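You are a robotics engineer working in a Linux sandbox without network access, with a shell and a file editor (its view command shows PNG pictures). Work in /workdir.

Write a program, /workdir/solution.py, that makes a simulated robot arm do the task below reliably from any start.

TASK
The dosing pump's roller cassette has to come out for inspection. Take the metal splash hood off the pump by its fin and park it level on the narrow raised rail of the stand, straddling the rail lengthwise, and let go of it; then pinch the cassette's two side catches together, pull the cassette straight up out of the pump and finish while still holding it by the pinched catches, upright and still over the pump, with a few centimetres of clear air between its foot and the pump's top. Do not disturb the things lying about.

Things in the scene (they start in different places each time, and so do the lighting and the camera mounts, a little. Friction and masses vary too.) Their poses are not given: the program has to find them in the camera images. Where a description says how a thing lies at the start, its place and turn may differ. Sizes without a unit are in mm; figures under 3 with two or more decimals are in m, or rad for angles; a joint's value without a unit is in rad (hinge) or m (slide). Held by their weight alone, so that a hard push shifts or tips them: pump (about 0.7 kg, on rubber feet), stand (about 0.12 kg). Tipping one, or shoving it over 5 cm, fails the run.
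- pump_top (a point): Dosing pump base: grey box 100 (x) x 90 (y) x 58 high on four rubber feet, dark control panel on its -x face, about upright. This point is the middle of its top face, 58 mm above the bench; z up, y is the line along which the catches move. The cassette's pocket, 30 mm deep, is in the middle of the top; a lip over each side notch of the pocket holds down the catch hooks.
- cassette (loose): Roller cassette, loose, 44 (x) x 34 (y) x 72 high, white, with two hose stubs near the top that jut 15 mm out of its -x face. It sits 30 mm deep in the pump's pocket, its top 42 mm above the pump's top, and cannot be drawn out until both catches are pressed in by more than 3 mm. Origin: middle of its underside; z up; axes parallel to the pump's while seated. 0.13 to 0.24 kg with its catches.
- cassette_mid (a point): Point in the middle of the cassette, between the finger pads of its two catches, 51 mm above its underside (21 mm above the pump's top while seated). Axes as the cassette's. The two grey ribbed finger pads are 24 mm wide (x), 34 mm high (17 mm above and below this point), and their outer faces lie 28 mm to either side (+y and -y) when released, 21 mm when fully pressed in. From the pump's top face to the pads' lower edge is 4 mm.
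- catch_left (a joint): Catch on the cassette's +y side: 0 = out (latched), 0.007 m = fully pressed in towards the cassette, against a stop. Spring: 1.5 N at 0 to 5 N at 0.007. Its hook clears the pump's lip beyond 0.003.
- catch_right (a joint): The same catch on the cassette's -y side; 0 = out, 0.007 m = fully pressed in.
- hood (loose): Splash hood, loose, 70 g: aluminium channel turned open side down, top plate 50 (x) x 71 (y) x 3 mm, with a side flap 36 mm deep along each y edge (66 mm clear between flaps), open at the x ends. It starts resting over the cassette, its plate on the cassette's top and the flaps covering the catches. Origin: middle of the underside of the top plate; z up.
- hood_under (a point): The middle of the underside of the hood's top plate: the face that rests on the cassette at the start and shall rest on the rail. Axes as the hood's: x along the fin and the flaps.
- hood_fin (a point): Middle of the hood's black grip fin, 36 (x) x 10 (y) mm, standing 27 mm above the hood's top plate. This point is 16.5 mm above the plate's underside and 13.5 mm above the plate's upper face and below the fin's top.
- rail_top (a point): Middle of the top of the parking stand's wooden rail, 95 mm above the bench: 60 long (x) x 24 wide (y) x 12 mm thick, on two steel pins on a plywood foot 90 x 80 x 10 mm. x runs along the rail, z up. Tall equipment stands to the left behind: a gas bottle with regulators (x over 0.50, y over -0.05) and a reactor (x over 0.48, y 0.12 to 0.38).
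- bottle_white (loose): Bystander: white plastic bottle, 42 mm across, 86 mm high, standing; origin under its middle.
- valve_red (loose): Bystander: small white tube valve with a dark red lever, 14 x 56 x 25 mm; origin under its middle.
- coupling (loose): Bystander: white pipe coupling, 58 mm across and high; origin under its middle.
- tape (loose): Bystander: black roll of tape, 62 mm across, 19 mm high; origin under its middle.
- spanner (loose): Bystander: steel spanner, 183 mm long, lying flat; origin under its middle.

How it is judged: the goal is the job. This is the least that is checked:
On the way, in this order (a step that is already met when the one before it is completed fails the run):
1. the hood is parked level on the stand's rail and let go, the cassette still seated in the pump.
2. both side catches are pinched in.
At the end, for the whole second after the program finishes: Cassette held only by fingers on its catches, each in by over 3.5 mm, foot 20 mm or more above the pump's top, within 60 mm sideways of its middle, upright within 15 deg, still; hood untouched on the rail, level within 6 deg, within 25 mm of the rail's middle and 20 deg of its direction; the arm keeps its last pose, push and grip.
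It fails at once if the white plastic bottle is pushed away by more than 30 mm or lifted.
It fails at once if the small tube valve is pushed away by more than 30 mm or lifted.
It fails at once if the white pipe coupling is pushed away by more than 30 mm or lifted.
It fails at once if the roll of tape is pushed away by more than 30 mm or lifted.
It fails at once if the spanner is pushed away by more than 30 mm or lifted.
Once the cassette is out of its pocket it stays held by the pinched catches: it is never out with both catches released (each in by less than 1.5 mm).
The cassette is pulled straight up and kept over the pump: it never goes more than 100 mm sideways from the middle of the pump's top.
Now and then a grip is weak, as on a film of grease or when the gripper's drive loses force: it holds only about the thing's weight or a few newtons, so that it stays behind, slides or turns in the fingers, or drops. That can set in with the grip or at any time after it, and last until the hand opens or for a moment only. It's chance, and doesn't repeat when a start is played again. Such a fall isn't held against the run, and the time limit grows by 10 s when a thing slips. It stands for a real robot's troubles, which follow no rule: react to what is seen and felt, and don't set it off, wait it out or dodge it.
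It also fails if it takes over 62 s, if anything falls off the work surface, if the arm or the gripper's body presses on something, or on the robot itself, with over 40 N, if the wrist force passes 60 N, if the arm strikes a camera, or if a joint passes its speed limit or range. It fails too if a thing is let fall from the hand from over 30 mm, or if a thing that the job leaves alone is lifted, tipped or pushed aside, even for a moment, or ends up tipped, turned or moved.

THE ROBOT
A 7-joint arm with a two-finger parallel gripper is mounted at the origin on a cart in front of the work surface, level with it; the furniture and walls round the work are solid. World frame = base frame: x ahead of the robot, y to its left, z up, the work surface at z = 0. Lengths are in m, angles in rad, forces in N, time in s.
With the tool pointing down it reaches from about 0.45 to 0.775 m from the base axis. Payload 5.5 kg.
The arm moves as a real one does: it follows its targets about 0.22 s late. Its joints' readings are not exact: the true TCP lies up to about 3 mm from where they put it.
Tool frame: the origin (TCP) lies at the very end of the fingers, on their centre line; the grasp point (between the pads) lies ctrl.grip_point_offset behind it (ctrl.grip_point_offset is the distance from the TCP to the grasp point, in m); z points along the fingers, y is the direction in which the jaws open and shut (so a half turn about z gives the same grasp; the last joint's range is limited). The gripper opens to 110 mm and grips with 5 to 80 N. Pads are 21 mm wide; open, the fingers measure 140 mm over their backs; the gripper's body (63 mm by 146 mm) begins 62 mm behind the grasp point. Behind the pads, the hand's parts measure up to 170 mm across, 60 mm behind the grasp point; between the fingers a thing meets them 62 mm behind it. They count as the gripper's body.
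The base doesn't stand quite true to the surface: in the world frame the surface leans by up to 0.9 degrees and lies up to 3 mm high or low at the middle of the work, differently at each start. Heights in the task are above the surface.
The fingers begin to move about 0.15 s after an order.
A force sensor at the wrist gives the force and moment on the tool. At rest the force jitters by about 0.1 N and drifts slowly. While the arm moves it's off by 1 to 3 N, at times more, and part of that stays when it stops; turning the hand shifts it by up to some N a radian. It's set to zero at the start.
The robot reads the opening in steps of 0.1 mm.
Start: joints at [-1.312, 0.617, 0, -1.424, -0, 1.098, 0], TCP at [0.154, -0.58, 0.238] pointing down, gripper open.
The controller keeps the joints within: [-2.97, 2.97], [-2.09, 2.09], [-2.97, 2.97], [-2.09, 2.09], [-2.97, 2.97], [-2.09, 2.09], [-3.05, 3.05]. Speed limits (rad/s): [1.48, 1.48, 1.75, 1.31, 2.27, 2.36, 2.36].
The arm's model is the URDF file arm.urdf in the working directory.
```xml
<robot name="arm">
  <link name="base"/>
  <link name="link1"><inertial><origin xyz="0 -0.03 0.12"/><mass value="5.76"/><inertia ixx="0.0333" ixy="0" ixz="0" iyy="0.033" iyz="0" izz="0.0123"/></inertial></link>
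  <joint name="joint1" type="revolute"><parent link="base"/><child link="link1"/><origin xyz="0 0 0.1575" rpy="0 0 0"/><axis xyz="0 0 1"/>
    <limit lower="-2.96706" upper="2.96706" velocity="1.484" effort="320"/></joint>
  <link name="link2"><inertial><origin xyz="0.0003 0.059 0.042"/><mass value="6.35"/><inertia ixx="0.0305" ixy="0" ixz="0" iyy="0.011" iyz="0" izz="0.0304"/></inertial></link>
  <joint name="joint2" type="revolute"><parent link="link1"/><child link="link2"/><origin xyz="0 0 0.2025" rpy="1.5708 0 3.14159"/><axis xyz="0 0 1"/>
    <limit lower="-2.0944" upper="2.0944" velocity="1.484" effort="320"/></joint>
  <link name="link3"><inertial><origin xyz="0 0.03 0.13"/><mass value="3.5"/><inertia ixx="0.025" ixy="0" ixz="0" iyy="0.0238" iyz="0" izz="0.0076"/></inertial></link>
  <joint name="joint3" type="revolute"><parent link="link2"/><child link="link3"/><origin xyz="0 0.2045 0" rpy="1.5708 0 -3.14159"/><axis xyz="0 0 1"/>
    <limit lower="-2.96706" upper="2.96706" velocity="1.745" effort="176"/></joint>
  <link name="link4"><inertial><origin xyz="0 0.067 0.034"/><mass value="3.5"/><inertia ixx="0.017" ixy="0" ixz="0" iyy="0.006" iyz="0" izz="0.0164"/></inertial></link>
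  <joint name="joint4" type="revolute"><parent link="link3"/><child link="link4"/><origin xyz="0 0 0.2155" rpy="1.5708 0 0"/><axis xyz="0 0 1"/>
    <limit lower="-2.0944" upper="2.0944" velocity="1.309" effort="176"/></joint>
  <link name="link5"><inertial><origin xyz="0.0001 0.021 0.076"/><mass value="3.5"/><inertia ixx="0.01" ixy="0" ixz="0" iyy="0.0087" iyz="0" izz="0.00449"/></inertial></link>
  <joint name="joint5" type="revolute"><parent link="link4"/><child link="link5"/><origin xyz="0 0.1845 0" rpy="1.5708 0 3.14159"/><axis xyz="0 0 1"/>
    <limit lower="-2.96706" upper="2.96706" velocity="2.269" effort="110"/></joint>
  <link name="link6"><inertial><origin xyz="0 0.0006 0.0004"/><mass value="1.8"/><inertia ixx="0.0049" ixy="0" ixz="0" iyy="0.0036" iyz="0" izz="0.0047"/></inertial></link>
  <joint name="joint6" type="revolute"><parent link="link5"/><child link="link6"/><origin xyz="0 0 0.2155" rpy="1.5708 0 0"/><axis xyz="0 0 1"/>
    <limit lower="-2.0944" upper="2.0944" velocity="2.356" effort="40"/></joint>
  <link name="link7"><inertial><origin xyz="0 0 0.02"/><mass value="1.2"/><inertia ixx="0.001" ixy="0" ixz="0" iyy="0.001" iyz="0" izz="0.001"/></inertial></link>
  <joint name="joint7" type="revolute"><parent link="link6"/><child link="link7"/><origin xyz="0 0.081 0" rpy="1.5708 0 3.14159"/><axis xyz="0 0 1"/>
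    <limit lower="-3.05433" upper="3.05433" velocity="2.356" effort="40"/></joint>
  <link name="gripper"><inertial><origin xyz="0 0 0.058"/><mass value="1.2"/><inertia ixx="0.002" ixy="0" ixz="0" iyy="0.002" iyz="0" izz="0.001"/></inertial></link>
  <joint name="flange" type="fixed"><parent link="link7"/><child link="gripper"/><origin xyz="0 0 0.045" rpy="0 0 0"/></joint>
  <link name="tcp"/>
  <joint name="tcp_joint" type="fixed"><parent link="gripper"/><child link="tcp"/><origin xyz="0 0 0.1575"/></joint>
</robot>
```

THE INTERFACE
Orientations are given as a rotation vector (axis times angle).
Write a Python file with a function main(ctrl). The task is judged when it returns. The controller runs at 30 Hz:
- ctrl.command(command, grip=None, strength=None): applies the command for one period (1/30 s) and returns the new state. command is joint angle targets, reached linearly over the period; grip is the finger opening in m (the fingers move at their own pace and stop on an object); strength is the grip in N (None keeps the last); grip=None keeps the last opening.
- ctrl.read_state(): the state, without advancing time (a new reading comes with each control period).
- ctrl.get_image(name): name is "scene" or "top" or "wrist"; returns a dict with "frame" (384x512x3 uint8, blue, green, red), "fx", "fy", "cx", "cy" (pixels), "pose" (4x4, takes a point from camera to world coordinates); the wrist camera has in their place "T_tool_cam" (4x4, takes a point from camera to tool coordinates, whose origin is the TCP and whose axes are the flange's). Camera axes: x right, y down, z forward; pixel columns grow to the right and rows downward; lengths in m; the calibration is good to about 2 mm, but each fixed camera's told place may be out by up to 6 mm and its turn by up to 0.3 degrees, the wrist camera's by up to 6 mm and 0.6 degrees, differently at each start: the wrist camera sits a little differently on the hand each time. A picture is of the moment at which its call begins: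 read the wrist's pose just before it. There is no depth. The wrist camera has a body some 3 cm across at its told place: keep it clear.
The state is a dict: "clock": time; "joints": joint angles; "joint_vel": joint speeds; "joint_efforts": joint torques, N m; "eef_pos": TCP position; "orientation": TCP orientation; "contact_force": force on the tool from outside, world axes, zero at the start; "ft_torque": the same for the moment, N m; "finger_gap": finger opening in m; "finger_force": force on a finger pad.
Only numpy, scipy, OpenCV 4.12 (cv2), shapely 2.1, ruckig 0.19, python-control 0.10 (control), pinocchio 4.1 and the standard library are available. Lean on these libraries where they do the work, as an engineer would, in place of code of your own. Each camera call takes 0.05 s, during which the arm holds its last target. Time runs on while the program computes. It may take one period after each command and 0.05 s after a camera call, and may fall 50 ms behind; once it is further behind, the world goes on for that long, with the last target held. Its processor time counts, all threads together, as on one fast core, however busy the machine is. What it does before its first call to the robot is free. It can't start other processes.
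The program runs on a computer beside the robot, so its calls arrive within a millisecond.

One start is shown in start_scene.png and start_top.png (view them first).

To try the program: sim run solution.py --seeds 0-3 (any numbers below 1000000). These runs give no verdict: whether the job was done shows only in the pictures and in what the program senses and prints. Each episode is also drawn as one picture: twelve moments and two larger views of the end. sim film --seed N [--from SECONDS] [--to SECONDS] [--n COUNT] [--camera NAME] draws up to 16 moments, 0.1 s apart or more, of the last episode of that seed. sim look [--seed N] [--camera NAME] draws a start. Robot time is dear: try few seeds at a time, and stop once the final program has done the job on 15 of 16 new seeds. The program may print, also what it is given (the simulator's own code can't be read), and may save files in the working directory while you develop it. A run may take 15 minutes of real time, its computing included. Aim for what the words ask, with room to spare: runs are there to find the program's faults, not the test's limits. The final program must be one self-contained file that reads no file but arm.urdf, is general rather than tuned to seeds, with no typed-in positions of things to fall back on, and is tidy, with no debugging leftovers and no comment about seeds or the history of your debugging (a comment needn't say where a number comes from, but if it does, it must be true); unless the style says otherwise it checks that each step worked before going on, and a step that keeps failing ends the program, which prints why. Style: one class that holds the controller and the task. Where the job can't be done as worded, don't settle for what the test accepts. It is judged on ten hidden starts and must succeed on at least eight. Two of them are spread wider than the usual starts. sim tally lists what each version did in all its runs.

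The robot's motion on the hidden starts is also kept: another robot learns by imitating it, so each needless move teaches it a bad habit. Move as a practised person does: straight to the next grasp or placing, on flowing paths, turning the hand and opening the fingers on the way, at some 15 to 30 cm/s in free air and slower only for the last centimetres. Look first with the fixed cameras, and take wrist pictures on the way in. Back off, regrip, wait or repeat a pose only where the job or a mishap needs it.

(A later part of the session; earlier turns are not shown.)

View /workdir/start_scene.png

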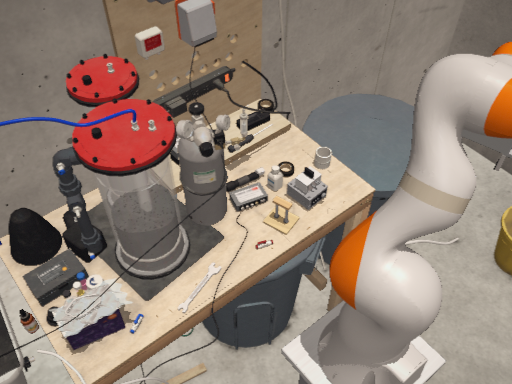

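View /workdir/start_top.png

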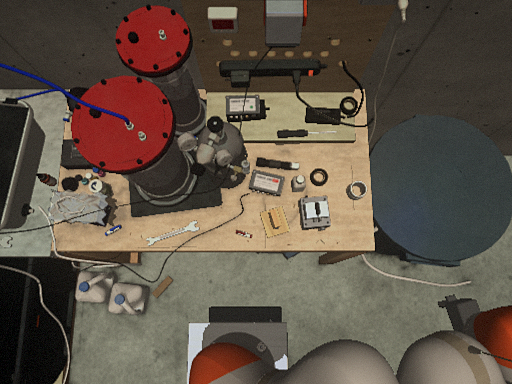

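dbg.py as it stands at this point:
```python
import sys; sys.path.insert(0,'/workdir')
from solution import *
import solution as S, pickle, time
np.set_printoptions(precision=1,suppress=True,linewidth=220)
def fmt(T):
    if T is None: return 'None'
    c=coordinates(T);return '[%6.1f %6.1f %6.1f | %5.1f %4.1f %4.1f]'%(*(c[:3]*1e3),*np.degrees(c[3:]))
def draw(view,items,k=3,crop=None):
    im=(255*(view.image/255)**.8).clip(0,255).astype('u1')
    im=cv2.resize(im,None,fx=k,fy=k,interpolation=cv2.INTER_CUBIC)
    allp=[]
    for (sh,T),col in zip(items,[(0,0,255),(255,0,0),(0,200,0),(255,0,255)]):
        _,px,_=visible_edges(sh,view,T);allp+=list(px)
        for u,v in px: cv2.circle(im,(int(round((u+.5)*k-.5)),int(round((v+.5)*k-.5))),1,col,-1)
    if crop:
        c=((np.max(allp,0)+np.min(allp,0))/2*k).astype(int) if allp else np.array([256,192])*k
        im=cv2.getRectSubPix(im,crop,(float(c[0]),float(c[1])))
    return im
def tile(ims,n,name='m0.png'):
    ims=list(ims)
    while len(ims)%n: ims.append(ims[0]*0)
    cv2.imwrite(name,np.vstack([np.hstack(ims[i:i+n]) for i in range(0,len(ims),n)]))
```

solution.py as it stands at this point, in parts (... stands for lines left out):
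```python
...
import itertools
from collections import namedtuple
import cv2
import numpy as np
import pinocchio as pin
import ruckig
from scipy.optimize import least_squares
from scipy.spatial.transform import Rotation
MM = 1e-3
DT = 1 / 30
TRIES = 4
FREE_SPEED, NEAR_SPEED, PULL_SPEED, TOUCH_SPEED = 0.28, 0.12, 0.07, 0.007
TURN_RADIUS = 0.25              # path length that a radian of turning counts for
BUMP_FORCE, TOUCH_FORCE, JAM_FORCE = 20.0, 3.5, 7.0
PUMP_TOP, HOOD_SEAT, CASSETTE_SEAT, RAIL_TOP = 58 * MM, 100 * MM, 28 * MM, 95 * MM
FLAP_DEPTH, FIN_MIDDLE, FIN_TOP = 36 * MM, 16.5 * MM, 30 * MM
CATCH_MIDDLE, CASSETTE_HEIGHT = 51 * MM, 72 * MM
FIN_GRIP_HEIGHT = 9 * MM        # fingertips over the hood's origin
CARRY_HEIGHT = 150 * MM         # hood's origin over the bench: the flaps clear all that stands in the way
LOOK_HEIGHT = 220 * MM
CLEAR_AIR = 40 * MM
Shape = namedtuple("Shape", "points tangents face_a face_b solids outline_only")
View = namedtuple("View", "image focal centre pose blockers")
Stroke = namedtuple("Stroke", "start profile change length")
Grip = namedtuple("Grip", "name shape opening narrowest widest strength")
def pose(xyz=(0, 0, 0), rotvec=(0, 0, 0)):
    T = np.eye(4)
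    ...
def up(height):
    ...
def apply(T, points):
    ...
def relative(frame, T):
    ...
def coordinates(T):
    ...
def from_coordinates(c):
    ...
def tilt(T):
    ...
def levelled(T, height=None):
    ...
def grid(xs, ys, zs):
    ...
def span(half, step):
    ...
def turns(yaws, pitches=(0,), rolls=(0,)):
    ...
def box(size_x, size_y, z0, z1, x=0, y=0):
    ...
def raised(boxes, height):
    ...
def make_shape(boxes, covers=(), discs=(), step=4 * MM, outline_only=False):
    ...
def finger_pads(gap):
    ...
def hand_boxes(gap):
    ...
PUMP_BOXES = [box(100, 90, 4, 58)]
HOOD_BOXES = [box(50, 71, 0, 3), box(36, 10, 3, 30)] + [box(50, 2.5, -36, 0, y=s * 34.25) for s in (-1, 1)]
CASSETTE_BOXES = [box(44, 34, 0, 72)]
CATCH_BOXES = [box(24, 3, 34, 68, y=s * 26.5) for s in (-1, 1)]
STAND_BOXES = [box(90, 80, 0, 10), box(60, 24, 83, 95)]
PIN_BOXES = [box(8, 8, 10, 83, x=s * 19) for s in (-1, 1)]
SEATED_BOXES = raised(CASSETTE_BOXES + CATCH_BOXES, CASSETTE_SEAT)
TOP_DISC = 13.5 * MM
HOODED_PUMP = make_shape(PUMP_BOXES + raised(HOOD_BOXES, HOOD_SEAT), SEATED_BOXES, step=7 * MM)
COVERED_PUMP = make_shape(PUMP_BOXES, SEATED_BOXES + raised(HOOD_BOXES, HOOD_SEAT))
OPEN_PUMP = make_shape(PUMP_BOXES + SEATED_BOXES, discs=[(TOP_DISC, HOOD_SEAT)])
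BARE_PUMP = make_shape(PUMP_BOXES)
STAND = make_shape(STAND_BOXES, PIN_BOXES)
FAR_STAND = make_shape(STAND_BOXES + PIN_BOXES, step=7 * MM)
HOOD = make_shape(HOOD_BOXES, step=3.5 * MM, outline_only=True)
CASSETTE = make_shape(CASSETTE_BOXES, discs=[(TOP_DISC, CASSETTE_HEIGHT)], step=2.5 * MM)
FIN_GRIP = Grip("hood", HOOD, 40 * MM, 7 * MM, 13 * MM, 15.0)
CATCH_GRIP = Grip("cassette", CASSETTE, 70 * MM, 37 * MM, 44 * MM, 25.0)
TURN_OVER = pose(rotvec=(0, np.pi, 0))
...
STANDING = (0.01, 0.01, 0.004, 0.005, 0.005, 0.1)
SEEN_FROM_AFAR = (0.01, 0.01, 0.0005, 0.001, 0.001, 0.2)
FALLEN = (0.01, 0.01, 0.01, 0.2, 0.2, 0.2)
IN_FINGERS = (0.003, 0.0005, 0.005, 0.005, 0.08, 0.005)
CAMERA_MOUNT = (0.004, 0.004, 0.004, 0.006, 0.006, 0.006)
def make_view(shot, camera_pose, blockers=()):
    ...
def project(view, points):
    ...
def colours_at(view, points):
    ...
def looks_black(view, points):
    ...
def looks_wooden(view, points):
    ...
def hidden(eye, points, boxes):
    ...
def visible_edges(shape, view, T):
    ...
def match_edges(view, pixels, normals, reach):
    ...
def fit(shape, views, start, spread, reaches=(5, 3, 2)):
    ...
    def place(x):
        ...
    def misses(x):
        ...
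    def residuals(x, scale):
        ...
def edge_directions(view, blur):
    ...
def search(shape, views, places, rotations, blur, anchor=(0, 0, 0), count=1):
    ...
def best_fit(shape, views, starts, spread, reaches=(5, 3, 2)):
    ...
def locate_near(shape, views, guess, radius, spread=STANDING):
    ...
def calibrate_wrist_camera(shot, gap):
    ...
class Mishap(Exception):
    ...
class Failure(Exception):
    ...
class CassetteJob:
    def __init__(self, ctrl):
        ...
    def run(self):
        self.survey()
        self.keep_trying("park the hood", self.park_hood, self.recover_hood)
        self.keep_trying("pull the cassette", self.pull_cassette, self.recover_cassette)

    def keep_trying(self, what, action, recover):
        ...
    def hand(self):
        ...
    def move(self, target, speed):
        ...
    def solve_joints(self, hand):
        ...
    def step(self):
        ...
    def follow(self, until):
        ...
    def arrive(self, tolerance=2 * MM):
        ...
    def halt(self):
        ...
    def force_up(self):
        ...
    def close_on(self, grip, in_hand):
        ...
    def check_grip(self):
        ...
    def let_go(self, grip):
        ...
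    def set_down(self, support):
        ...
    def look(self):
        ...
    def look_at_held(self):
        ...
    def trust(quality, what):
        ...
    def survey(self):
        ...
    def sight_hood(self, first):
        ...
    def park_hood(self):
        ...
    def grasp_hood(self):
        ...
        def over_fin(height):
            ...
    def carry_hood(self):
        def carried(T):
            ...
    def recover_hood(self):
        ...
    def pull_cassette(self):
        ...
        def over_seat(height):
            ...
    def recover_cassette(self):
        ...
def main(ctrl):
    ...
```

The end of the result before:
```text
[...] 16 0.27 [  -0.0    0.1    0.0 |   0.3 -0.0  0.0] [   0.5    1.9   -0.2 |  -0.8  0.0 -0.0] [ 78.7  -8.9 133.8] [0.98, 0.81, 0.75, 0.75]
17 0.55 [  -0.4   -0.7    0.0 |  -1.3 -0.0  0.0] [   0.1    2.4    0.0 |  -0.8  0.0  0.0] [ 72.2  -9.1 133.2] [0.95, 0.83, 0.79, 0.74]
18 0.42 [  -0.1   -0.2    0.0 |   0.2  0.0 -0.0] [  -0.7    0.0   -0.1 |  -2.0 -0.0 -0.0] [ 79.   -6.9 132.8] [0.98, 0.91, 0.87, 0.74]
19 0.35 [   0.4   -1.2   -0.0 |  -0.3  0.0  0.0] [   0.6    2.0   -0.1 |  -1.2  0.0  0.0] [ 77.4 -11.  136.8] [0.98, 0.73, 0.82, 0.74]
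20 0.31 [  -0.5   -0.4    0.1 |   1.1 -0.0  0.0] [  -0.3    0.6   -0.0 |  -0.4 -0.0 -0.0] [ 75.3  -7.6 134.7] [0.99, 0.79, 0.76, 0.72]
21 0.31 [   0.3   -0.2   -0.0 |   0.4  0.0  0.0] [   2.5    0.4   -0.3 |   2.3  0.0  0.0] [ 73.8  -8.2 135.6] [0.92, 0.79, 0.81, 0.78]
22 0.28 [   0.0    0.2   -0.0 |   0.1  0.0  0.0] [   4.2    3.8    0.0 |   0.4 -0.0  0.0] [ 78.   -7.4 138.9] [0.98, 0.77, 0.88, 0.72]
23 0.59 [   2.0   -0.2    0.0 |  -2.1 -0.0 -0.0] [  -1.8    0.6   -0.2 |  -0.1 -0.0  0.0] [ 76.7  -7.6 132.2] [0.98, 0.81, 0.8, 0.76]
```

```bash
cd /workdir; cat > wrap_tail.py <<'E'


# ======== development logging ========
import pickle as _pk, sys as _sys, os as _os
_LOG=dict(states=[],fits=[],shots=[],events=[])
def _fmt(T):
    c=coordinates(T);return '[%6.1f %6.1f %6.1f | %5.1f %4.1f %4.1f]'%(*(c[:3]*1e3),*np.degrees(c[3:]))
class _Ctrl:
    def __init__(s,c): s.c=c;s.grip_point_offset=c.grip_point_offset;s.t=0;s.job=None;s.fault=None
    def read_state(s): return s.c.read_state()
    def get_image(s,n):
        st=s.c.read_state();r=s.c.get_image(n);_LOG['shots'].append((n,st,r));return r
    def command(s,q,grip=None,strength=None):
        if s.fault: grip,strength=s.fault(s,grip,strength)
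        st=s.c.command(q,grip=grip,strength=strength);s.t=st['clock']
        f=_sys._getframe();names=[]
        while f: names.append(f.f_code.co_name);f=f.f_back
        _LOG['states'].append(dict(st,grip=grip,where='/'.join([n for n in names[1:names.index('run')] if n not in('step','follow','keep_trying')][::-1])));return st
_fit=fit
def fit(shape,views,start,spread,reaches=(5,3,2)):
    T,q=_fit(shape,views,start,spread,reaches)
    name=next((k for k,v in globals().items() if v is shape),'pads')
    _LOG['fits'].append((_C.t,name,[(v.image.astype('u1'),)+tuple(v[1:]) for v in views[-1:]],len(views),start,T,q,spread));return T,q
_main=main
_init=CassetteJob.__init__
def _i(s,c): _init(s,c);c.job=s
CassetteJob.__init__=_i
def main(ctrl):
    global _C
    _C=_Ctrl(ctrl);_C.fault=globals().get('_FAULT')
    try: _main(_C)
    finally:
        h=int(_LOG['shots'][0][2]['frame'].astype(int).sum());_LOG['mount']=_C.job.mount
        _pk.dump(_LOG,open(f'data/r_{h}.pkl','wb'));print('ID',h)
E
cat > go.sh <<'E'
#!/bin/bash
cd /workdir; cat solution.py wrap_tail.py $2 > dev.py
sim run dev.py --seeds $1 > last.log; cat last.log >> all.log; grep -v '^    ID' last.log | sed 's/(forces smoothed.*limit)//'
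python3 - <<'P'
import re,os
for s,h in re.findall(r'seed (\d+):.*?ID (\d+)',open('last.log').read(),re.S): os.rename(f'data/r_{h}.pkl',f'data/run_{s}.pkl')
P
E
chmod +x go.sh
cat > rep.py <<'E'
from dbg import *
import itertools
for s in sys.argv[1:]:
    L=pickle.load(open(f'data/run_{s}.pkl','rb'));print('== seed',s);rows=[]
    for t,n,v,nv,T0,T,q,sp in L['fits']:
        if t>0: rows.append((t,f'      {t:5.2f} {n:12s} {nv} {fmt(T)} q={q:.2f}'))
    for w,g in itertools.groupby(L['states'],lambda x:x['where']):
        g=list(g);F=np.array([x['contact_force'] for x in g]);e=g[-1]
        rows.append((g[0]['clock'],f"{g[0]['clock']:5.2f} {w:42s} end {e['eef_pos']*1e3} F {F[np.linalg.norm(F,axis=1).argmax()]} last {F[-1]} gap {e['finger_gap']*1e3:.1f} ff {e['finger_force']:.1f}"))
    for r in sorted(rows,key=lambda r:r[0]): print(r[1])
E
./go.sh 0-2; python3 rep.py 0 1 2
```

```text
seed 0: ran (13.89 s, 0.11 s of it while the program computed)
  peaks : {'wrist_N': 23.52, 'joint_speed': 0.57}
  printed:
    parked [-0.0002 -0.     -0.0011  0.0014 -0.0113  0.0062]
    Done: the hood is parked and the cassette is held clear of the pump.
seed 1: ran (13.91 s, 0.23 s of it while the program computed)
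  peaks : {'wrist_N': 25.12, 'joint_speed': 0.44}
  printed:
    parked [-0.0002  0.0001 -0.0001 -0.0077 -0.0253  0.0089]
    Done: the hood is parked and the cassette is held clear of the pump.
seed 2: ran (13.53 s, 0.12 s of it while the program computed)
  peaks : {'wrist_N': 22.04, 'joint_speed': 0.55}
  printed:
    parked [ 0.0002 -0.0001  0.0013 -0.0043 -0.0046  0.0068]
    Done: the hood is parked and the cassette is held clear of the pump.
seed 0 drawn, picture: /workdir/pics/film_30_0.png
seed 1 drawn, picture: /workdir/pics/film_30_1.png
seed 2 drawn, picture: /workdir/pics/film_30_2.png
3 run
== seed 0
 0.29 park_hood/grasp_hood                       end [ 468.5 -155.5  152.6] F [-3.2 -2.4  1.1] last [-0.5 -0.8  0.9] gap 40.0 ff 0.0
       2.19 HOODED_PUMP  1 [ 468.6 -153.4   -2.3 |  20.2  0.2  0.0] q=0.53
       2.19 HOOD         1 [ 469.0 -153.2   97.3 |  19.7  0.1 -0.2] q=0.84
       2.48 COVERED_PUMP 2 [ 468.1 -153.2   -2.2 |  20.9  0.1  0.0] q=0.34
       2.48 HOOD         2 [ 469.0 -154.6   99.5 |  19.8  0.2 -0.1] q=0.65
       2.89 COVERED_PUMP 3 [ 467.3 -153.1   -1.7 |  20.0  0.2  0.0] q=0.38
       2.89 HOOD         3 [ 469.0 -155.0   99.8 |  19.7  0.2  0.3] q=0.65
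 2.98 park_hood/grasp_hood/arrive                end [ 468.9 -155.   111.9] F [-1.8 -1.1  0.8] last [-1.  -0.7 -0.8] gap 40.0 ff 0.0
 3.41 park_hood/grasp_hood/close_on              end [ 469. -155.  109.] F [-1.9 -0.5  6.2] last [-1.9 -0.5  6.2] gap 9.9 ff 15.0
 3.77 park_hood/carry_hood                       end [ 531.4 -381.   157.7] F [-2.  -0.4  7.1] last [ 0.3 -1.9 -0.1] gap 9.9 ff 15.0
       4.34 HOOD         1 [  -0.5    0.1   -9.2 |   0.0 -0.5  0.1] q=0.89
       5.36 HOOD         1 [  -0.7   -0.0   -9.5 |   0.1 -0.6  0.1] q=0.81
       5.36 STAND        3 [ 535.9 -405.0   -2.9 |   1.0  0.1  0.2] q=0.65
       5.67 HOOD         1 [  -0.4    0.0   -9.4 |   0.0 -0.2  0.1] q=0.87
       5.67 STAND        3 [ 535.9 -404.7   -2.8 |   1.2  0.1  0.3] q=0.77
 5.76 park_hood/set_down                         end [ 536.5 -405.1  101.3] F [-2.4  0.8  7.3] last [-2.4  0.8  7.3] gap 9.9 ff 15.0
 7.33 park_hood/let_go                           end [ 536.5 -405.1  101.2] F [-3.7  1.8 14.6] last [-0.3 -0.  -0.3] gap 28.8 ff 0.0
 7.56 park_hood                                  end [ 536.6 -405.2  126.9] F [-1.7 -0.8 -0.7] last [-0.5  0.2 -0.2] gap 40.0 ff 0.0
       8.06 HOOD         1 [ 535.9 -405.1   91.1 |   1.2 -0.5  0.6] q=0.89
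 8.14 pull_cassette                              end [ 466.2 -153.6  122.6] F [-0.4 -3.1 -0.2] last [-0.9  0.3 -0. ] gap 70.0 ff 0.0
       9.07 OPEN_PUMP    1 [ 464.6 -151.1   -2.3 |  17.8  0.2  0.5] q=0.72
       9.39 OPEN_PUMP    2 [ 465.1 -152.2   -0.7 |  18.0  0.2  0.6] q=0.64
       9.91 OPEN_PUMP    3 [ 465.1 -152.5   -0.6 |  18.0  0.3  0.6] q=0.63
 9.99 pull_cassette/arrive                       end [ 465.6 -153.    68.7] F [-1.6  0.8 -1.7] last [-0.6 -0.3 -0.6] gap 70.0 ff 0.0
10.53 pull_cassette/close_on                     end [ 465.8 -153.1   66.5] F [-4.5 -2.7 32.2] last [-4.7 -0.4 22.4] gap 40.0 ff 25.2
10.86 pull_cassette                              end [ 465.6 -153.   135.8] F [-5.  -0.2 23.8] last [-0.7 -0.  -1.4] gap 39.5 ff 25.0
      11.46 CASSETTE     1 [  -1.5    0.2  -40.7 |  -0.0 -0.2  0.4] q=0.86
      11.84 CASSETTE     1 [  -1.4    0.4  -40.8 |  -0.0 -0.4  0.5] q=0.87
      12.26 CASSETTE     1 [  -1.4    0.4  -40.8 |  -0.0 -0.3  0.6] q=0.86
      12.54 CASSETTE     1 [  -1.4    0.4  -40.8 |  -0.1 -0.4  0.6] q=0.86
== seed 1
 0.41 park_hood/grasp_hood                       end [ 457.3 -112.   151.4] F [ 2.3  3.4 -0.5] last [0.7 0.3 0.3] gap 40.0 ff 0.0
       2.41 HOODED_PUMP  1 [ 458.0 -111.3   -2.3 |  17.7  0.1 -0.2] q=0.69
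       2.41 HOOD         1 [ 458.0 -110.0   96.5 |  17.6  0.3 -0.3] q=0.86
       2.69 COVERED_PUMP 2 [ 458.4 -112.2   -2.4 |  17.8  0.2  0.2] q=0.73
       2.69 HOOD         2 [ 457.9 -111.0   98.1 |  17.6  0.4 -0.1] q=0.69
       3.11 COVERED_PUMP 3 [ 457.9 -112.7   -1.7 |  17.7  0.5  0.4] q=0.71
       3.11 HOOD         3 [ 457.8 -111.5   98.3 |  17.5  0.4  0.5] q=0.63
 3.19 park_hood/grasp_hood/arrive                end [ 457.8 -111.4  110.5] F [ 0.3  0.4 -1.9] last [ 0.3  0.9 -1.1] gap 40.0 ff 0.0
 3.62 park_hood/grasp_hood/close_on              end [ 457.9 -111.5  107.5] F [-0.8  0.5  5.9] last [-0.8  0.5  5.9] gap 9.9 ff 15.0
 3.99 park_hood/carry_hood                       end [ 493.1 -336.2  157.1] F [-1.3  0.4  7.3] last [ 0.2 -0.8 -1.5] gap 9.9 ff 15.0
       4.59 HOOD         1 [  -0.4   -0.0   -8.7 |  -0.0  0.3 -0.1] q=0.91
       5.61 HOOD         1 [  -0.4   -0.0   -8.5 |  -0.0 -0.1  0.0] q=0.84
       5.61 STAND        3 [ 496.3 -368.1   -2.2 |  -3.0  0.5 -0.1] q=0.70
       5.89 HOOD         1 [  -0.4    0.0   -8.6 |  -0.0  0.2  0.2] q=0.90
       5.89 STAND        3 [ 496.1 -367.9   -2.9 |  -3.3  0.6 -0.0] q=0.70
 5.97 park_hood/set_down                         end [ 497.6 -367.9  101.7] F [-0.3  1.2  7.6] last [-0.3  1.2  7.6] gap 9.9 ff 15.0
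 7.34 park_hood/let_go                           end [ 497.6 -368.   101.7] F [-2.5  2.4 17.4] last [-0.2  0.4  0.3] gap 28.8 ff 0.0
 7.58 park_hood                                  end [ 497.7 -368.   127.4] F [-0.6  1.5  0.8] last [-0.6  1.5  0.8] gap 40.0 ff 0.0
       8.07 HOOD         1 [ 496.9 -367.9   92.0 |  -3.7 -0.8  0.5] q=0.87
 8.16 pull_cassette                              end [ 460.2 -112.9  121.4] F [ 0.5  3.6 -0.1] last [-0.1  0.6  0.1] gap 70.0 ff 0.0
       9.09 OPEN_PUMP    1 [ 457.3 -111.0   -3.4 |  18.0  0.8  0.5] q=0.76
       9.41 OPEN_PUMP    2 [ 457.6 -112.5   -1.8 |  18.0  1.1  0.4] q=0.63
       9.93 OPEN_PUMP    3 [ 457.4 -112.8   -1.8 |  18.0  1.2  0.3] q=0.63
10.01 pull_cassette/arrive                       end [ 458.9 -112.7   67.5] F [1.  0.5 1.3] last [ 0.8  0.6 -0.4] gap 70.0 ff 0.0
10.54 pull_cassette/close_on                     end [ 459.  -112.8   65.2] F [-3.7 -0.1 32.7] last [-3.6  0.7 23.9] gap 40.1 ff 25.2
10.88 pull_cassette                              end [ 458.8 -112.7  134.6] F [-3.9  0.9 25.3] last [ 0.1  0.6 -1. ] gap 39.6 ff 25.0
      11.47 CASSETTE     1 [  -1.2    0.0  -41.2 |  -0.0 -0.3  0.0] q=0.82
      11.86 CASSETTE     1 [  -1.8   -0.0  -40.9 |  -0.1  0.2 -0.0] q=0.86
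      12.28 CASSETTE     1 [  -1.9    0.0  -41.0 |  -0.2  0.3 -0.0] q=0.88
      12.56 CASSETTE     1 [  -1.9    0.0  -41.0 |  -0.2  0.3  0.0] q=0.86
== seed 2
 0.30 park_hood/grasp_hood                       end [ 552.5 -356.8  146.6] F [2.  2.9 0. ] last [-0.8  0.1  0.3] gap 40.0 ff 0.0
       1.93 HOODED_PUMP  1 [ 554.1 -355.7   -8.1 | -16.3 -0.1 -0.1] q=0.67
       1.93 HOOD         1 [ 553.8 -354.9   90.7 | -15.9 -0.1 -0.1] q=0.74
       2.25 COVERED_PUMP 2 [ 553.3 -356.3   -8.4 | -16.6 -0.1  0.3] q=0.70
       2.25 HOOD         2 [ 553.2 -356.5   93.4 | -15.3 -0.2 -0.1] q=0.59
       2.67 COVERED_PUMP 3 [ 553.1 -356.4   -7.9 | -16.7 -0.0  0.5] q=0.61
       2.67 HOOD         3 [ 552.8 -357.1   93.9 | -15.6 -0.4  0.3] q=0.50
 2.75 park_hood/grasp_hood/arrive                end [ 552.8 -357.1  106. ] F [ 0.2  0.8 -1.4] last [ 0.6 -0.2 -0.2] gap 40.0 ff 0.0
 3.18 park_hood/grasp_hood/close_on              end [ 552.8 -357.2  103.2] F [-0.2  0.   4.3] last [-0.2  0.   4.3] gap 9.9 ff 15.0
 3.55 park_hood/carry_hood                       end [ 468.1 -116.6  151.3] F [-0.6  0.1  5. ] last [-1.9  1.4 -0.4] gap 9.9 ff 15.0
       4.12 HOOD         1 [  -0.7   -0.0   -9.2 |  -0.0 -0.3  0.1] q=0.79
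       5.23 HOOD         1 [  -0.7   -0.0   -9.2 |  -0.0  0.0  0.2] q=0.84
       5.23 STAND        3 [ 453.9  -90.3   -6.9 | -17.8 -0.1 -0.0] q=0.82
       5.52 HOOD         1 [  -0.9   -0.0   -9.6 |  -0.1 -0.6  0.2] q=0.88
       5.52 STAND        3 [ 454.4  -91.3   -5.2 | -18.1 -0.2  0.2] q=0.78
 5.60 park_hood/set_down                         end [454.9 -91.7 100.7] F [-3.   0.1 12.9] last [-3.   0.1 12.9] gap 9.9 ff 15.0
 6.90 park_hood/let_go                           end [454.9 -91.8 100.6] F [-6.1  0.4 26.4] last [-0.1 -0.1  0.1] gap 28.8 ff 0.0
 7.13 park_hood                                  end [455.1 -91.8 126.3] F [ 0.4 -0.  -1.3] last [ 0.3 -0.3  0.1] gap 40.0 ff 0.0
       7.63 HOOD         1 [ 454.2  -91.6   91.0 | -18.4 -0.5  0.6] q=0.86
 7.72 pull_cassette                              end [ 553.  -359.1  116.6] F [ 0.2 -3.3  0.3] last [ 0.7 -0.1 -0.1] gap 70.0 ff 0.0
       8.75 OPEN_PUMP    1 [ 552.5 -360.1   -8.3 | -16.6  0.1  0.2] q=0.77
       9.03 OPEN_PUMP    2 [ 552.2 -359.3   -6.8 | -16.5  0.4 -0.1] q=0.63
       9.55 OPEN_PUMP    3 [ 552.0 -359.3   -6.4 | -16.4  0.5 -0.3] q=0.57
 9.63 pull_cassette/arrive                       end [ 552.6 -359.    62.8] F [ 0.9 -1.   1.2] last [ 0.2 -0.6 -0.6] gap 70.0 ff 0.0
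10.17 pull_cassette/close_on                     end [ 552.8 -359.1   60.7] F [-3.7  1.3 25.7] last [-2.8  2.6 15.1] gap 39.9 ff 25.1
10.50 pull_cassette                              end [ 552.6 -359.   129.9] F [-3.   2.7 15.9] last [ 0.3 -0.1 -2. ] gap 39.5 ff 25.0
      11.10 CASSETTE     1 [  -2.9    0.3  -41.8 |   0.0  1.2  0.3] q=0.84
      11.48 CASSETTE     1 [  -2.6    0.3  -42.9 |   0.1  0.6  0.4] q=0.80
      11.90 CASSETTE     1 [  -2.5    0.4  -42.5 |   0.1  0.6  0.4] q=0.83
      12.18 CASSETTE     1 [  -2.4    0.4  -42.4 |   0.0  0.6  0.4] q=0.85
```

```bash
cd /workdir; cat > ov.py <<'E'
from dbg import *
ims=[]
for a in sys.argv[1:]:
    s,*ts=a.split(':');L=pickle.load(open(f'data/run_{s}.pkl','rb'))
    for tt in ts:
        F=[f for f in L['fits'] if abs(f[0]-float(tt))<.006]
        F={f[1]:f for f in sorted(F,key=lambda f:f[6])}
        for f in F.values():
            v=View(f[2][0][0].astype('f'),*f[2][0][1:])
            im=draw(v,[(getattr(S,f[1]),f[5])],k=3,crop=(600,500));cv2.putText(im,f'{s} {tt} {f[1]} {f[6]:.2f}',(5,20),0,.6,(0,255,255),2);ims.append(im)
tile(ims,3)
E
python3 ov.py 0:2.48:9.07:9.91:12.54 2:2.67:9.55:12.18
```

View /workdir/m0.png

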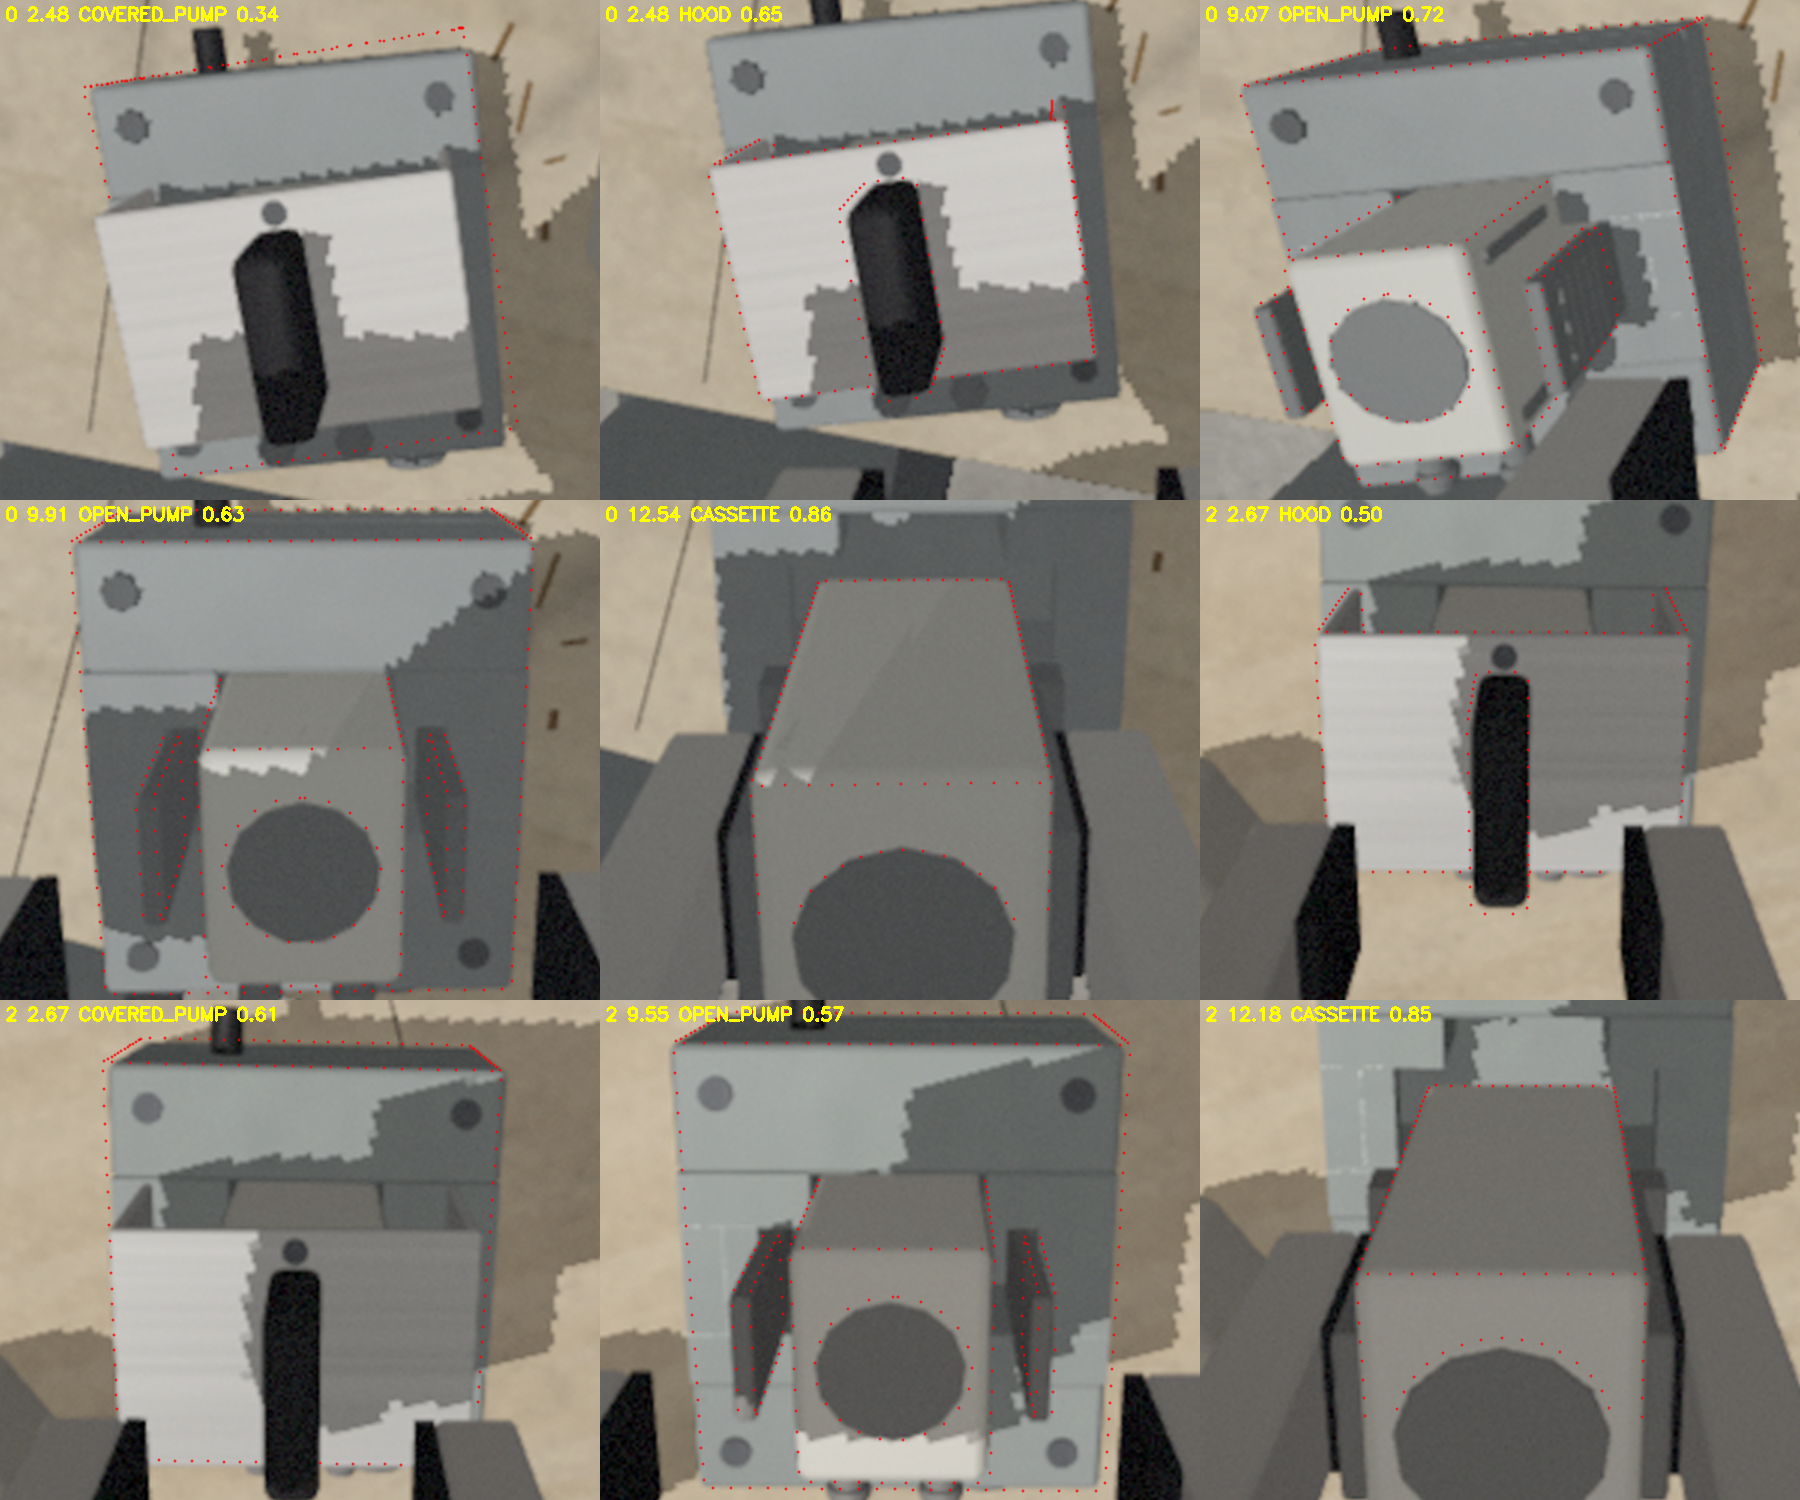

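```bash
cd /workdir; cat > t4.py <<'E'
from dbg import *
m=pin.buildModelFromUrdf('arm.urdf');d=m.createData();f=m.getFrameId('tcp')
def fk(q): pin.framesForwardKinematics(m,d,q);return d.oMf[f].homogeneous@TURN_OVER
def views(L,tau):
    out=[]
    for n,st,c in L['shots'][3:]:
        H=fk(st['joints']-tau*st['joint_vel']);out.append((st,make_view(c,H@L['mount'],[(H,hand_boxes(st['finger_gap']))])))
    return out
if __name__=='__main__':
  for s in (0,1,2):
    L=pickle.load(open(f'data/run_{s}.pkl','rb'))
    last={x[1]:x[5] for x in L['fits']};hood=[x[5] for x in L['fits'] if x[1]=='HOOD'][2]
    for tau in(0,.004,.008,.012,.016):
        V=[v for st,v in views(L,tau)]
        print(s,tau)
        for n,sh,T,vs in(('hood',HOOD,hood,V[:3]),('cov',COVERED_PUMP,last['OPEN_PUMP'],V[:3]),('open',OPEN_PUMP,last['OPEN_PUMP'],V[7:10])):
            R,q=fit(sh,vs,T,STANDING,(5,3,2,2))
            print('   ',n,fmt(R),round(q,2),*[relative(R,fit(sh,[v],R,STANDING,(3,2,2))[0])[:3,3]*1e3 for v in vs])
E
python3 t4.py
```

```text
0 0
    hood [ 468.9 -155.0   99.6 |  19.7  0.2  0.7] 0.65 [ 0.7  1.6 -2.5] [-0.3  0.1 -1.5] [-0.7 -0.2 -0.6]
    cov [ 465.1 -152.3   -0.1 |  17.8  0.3  0.8] 0.72 [ 0.5  1.2 -2. ] [ 0.1 -0.  -1.3] [-0.4 -0.5  0.8]
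    open [ 465.1 -152.5   -0.5 |  18.0  0.3  0.6] 0.63 [-0.   1.6 -1.7] [-0.4  0.1 -1.4] [-0.4 -0.3 -1.3]
0 0.004
    hood [ 468.5 -155.4   99.2 |  19.8  0.1  0.3] 0.75 [ 0.5  1.  -1.8] [-0.3 -0.2 -0.7] [-0.3  0.1 -0. ]
    cov [ 464.7 -152.5   -0.7 |  17.8  0.3  1.0] 0.84 [ 0.2  0.5 -1.3] [ 0.  -0.4 -0.5] [-0.  -0.3  1.7]
    open [ 465.0 -152.8   -1.3 |  17.9  0.2  0.6] 0.7 [ 0.2  0.9 -0.9] [-0.3 -0.3 -0.6] [-0.2 -0.  -0.1]
0 0.008
    hood [ 468.1 -155.8   98.5 |  19.9  0.2  0.1] 0.79 [ 0.4  0.4 -0.9] [-0.3 -0.5  0.1] [0.3 0.3 0.9]
    cov [ 464.4 -153.3   -1.5 |  17.7  0.5  1.0] 0.81 [-0.   0.3 -0.4] [-0.  -0.3  0.6] [0.4 0.4 2.8]
    open [ 465.0 -153.2   -2.1 |  17.8  0.2  0.6] 0.63 [ 0.4  0.1 -0.1] [-0.1 -0.7  0.1] [-0.1  0.3  1.1]
0 0.012
    hood [ 467.6 -156.3   97.5 |  19.8  0.3 -0.1] 0.72 [ 0.3 -0.2  0.4] [-0.3 -0.7  1.3] [0.8 0.5 2.1]
    cov [ 464.2 -154.0   -2.3 |  17.5  0.5  1.0] 0.83 [-0.2  0.1 -0.1] [-0.2 -0.3  1.6] [0.5 0.5 1.4]
    open [ 465.1 -153.7   -2.7 |  17.9  0.1  0.4] 0.54 [ 0.6 -0.6  0.5] [-0.  -1.   0.7] [0.  0.6 2.1]
0 0.016
    hood [ 467.1 -156.9   96.6 |  19.7  0.4 -0.1] 0.6 [ 0.2 -0.7  1.4] [-0.2 -1.   2.3] [1.3 0.9 3.2]
    cov [ 463.9 -154.9   -2.7 |  17.3  0.5  0.9] 0.71 [-0.3 -0.1  0.5] [-0.1 -0.2  2. ] [1.  0.5 1. ]
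    open [ 465.2 -153.4   -0.7 |  18.0  0.1  0.2] 0.42 [ 0.7 -2.1  2. ] [-0.2 -2.1 -1.2] [-0.1  0.3  0.6]
1 0
    hood [ 457.8 -111.5   98.1 |  17.4  0.3  1.0] 0.71 [ 0.7  1.3 -1.9] [-0.3  0.3 -1.6] [-0.7 -0.1 -0.5]
    cov [ 457.2 -113.0   -1.1 |  17.7  1.4  0.4] 0.78 [ 0.9  1.6 -3.2] [ 0.4 -0.1 -1.4] [-0.2 -0.2 -0.5]
    open [ 457.3 -113.0   -1.7 |  18.0  1.3  0.2] 0.63 [ 0.4  1.6 -1.7] [-0.3  0.  -1.4] [-0.3 -0.1 -1.4]
1 0.004
    hood [ 457.4 -111.9   97.9 |  17.5  0.3  0.5] 0.77 [ 0.5  0.8 -1.6] [-0.4  0.  -1.3] [-0.3  0.1 -0.1]
    cov [ 457.0 -113.2   -2.4 |  17.8  1.3  0.7] 0.91 [ 0.5  0.8 -1.8] [ 0.1 -0.3 -0.1] [-0.1  0.1  0.2]
    open [ 457.2 -113.2   -2.6 |  17.8  1.2  0.3] 0.65 [ 0.5  0.7 -0.8] [-0.2 -0.4 -0.6] [-0.2 -0.  -0.1]
1 0.008
    hood [ 457.0 -112.3   97.3 |  17.6  0.4  0.3] 0.77 [ 0.3  0.1 -0.7] [-0.6 -0.2 -0.7] [0.  0.4 0.5]
    cov [ 456.8 -113.6   -3.6 |  17.7  1.2  0.8] 0.89 [ 0.2  0.3 -0.5] [-0.2 -0.4  1.2] [0.1 0.3 0.2]
    open [ 457.2 -113.5   -3.1 |  17.7  1.2  0.4] 0.63 [ 0.6  0.  -0.3] [-0.2 -0.7 -0.1] [-0.   0.2  1. ]
1 0.012
    hood [ 456.6 -112.8   96.3 |  17.6  0.5  0.4] 0.63 [ 0.2 -0.5  0.4] [-0.7 -0.4  0.5] [0.5 0.7 1.8]
    cov [ 456.7 -114.4   -4.0 |  17.4  1.1  0.8] 0.83 [-0.  0.  0.] [-0.3 -0.3  1.8] [0.4 0.9 0.6]
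    open [ 457.3 -114.1   -2.9 |  17.7  1.1 -0.0] 0.56 [ 0.7 -0.7 -0.5] [-0.2 -0.9 -0.6] [0.  0.5 1.1]
1 0.016
    hood [ 456.2 -113.4   95.2 |  17.5  0.6  0.6] 0.57 [ 0.1 -1.   1.4] [-0.7 -0.6  1.6] [1.  1.2 3.2]
    cov [ 456.3 -115.5   -4.0 |  17.2  1.0  0.7] 0.66 [-0.  -0.   0.2] [-0.3  0.   2. ] [1.  1.7 1.2]
    open [ 457.4 -114.2   -1.9 |  17.8  1.1 -0.3] 0.44 [ 0.7 -1.9  2.2] [-0.3 -1.3 -1.7] [-0.   0.4  0.4]
2 0
    hood [ 552.7 -357.2   93.8 | -15.7 -0.5  0.8] 0.55 [ 0.4  2.5 -3.4] [-0.5  0.4 -2.2] [-1.3 -0.1 -2.1]
    cov [ 552.3 -357.7   -6.1 | -16.7  0.5 -0.2] 0.67 [ 1.   2.3 -3.9] [ 0.3  0.3 -1.8] [-0.5 -0.6 -1.2]
    open [ 551.9 -359.3   -6.3 | -16.5  0.5 -0.4] 0.56 [ 0.6 -0.7 -1.4] [-0.   0.4 -1. ] [-0.7  1.1 -1.7]
2 0.004
    hood [ 552.2 -357.2   93.2 | -15.9 -0.5  0.6] 0.66 [ 0.4  1.7 -2.6] [-0.4 -0.  -1.4] [-0.8  0.  -1.3]
    cov [ 551.9 -357.8   -6.9 | -16.6  0.5 -0.0] 0.78 [ 0.7  1.8 -3.1] [ 0.2  0.1 -0.9] [-0.3 -0.1  0.1]
    open [ 551.7 -358.4   -7.0 | -16.5  0.5 -0.2] 0.67 [ 0.3 -0.6 -0.8] [-0.   0.4 -0.5] [-0.3  0.6 -0.6]
2 0.008
    hood [ 551.7 -357.2   92.7 | -15.9 -0.5  0.2] 0.71 [ 0.3  0.9 -1.7] [-0.4 -0.4 -0.7] [-0.3  0.1 -0.3]
    cov [ 551.5 -357.9   -7.5 | -16.6  0.5  0.2] 0.82 [ 0.4  1.1 -2.4] [ 0.1 -0.2 -0.1] [0.  0.2 1.1]
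    open [ 551.4 -357.8   -7.5 | -16.5  0.4 -0.0] 0.71 [ 0.1 -0.2 -0.4] [-0.1  0.6  0. ] [0.1 0.2 0.3]
2 0.012
    hood [ 551.0 -357.3   91.9 | -16.0 -0.3  0.0] 0.67 [ 0.3  0.2 -0.7] [-0.2 -0.8  0.5] [0.3 0.3 0.9]
    cov [ 551.2 -358.0   -8.2 | -16.7  0.5  0.3] 0.77 [ 0.1  0.5 -1.6] [-0.1 -0.5  0.8] [0.3 0.5 2.1]
    open [ 551.2 -357.0   -8.3 | -16.6  0.2  0.2] 0.65 [-0.2  0.   0.2] [-0.1  0.8  0.6] [ 0.5 -0.3  1.3]
2 0.016
    hood [ 550.4 -357.4   91.0 | -15.9 -0.1 -0.2] 0.65 [ 0.2 -0.5  0.4] [-0.  -0.9  1.6] [0.9 0.6 2.1]
    cov [ 550.7 -358.3   -9.2 | -16.8  0.5  0.2] 0.71 [-0.1 -0.1 -0.4] [-0.2 -0.6  1.9] [0.6 0.8 3.5]
    open [ 551.0 -356.2   -8.9 | -16.7  0.1  0.4] 0.57 [-0.3  0.3  0.8] [-0.   0.9  1.2] [ 1.  -0.8  2.3]
```

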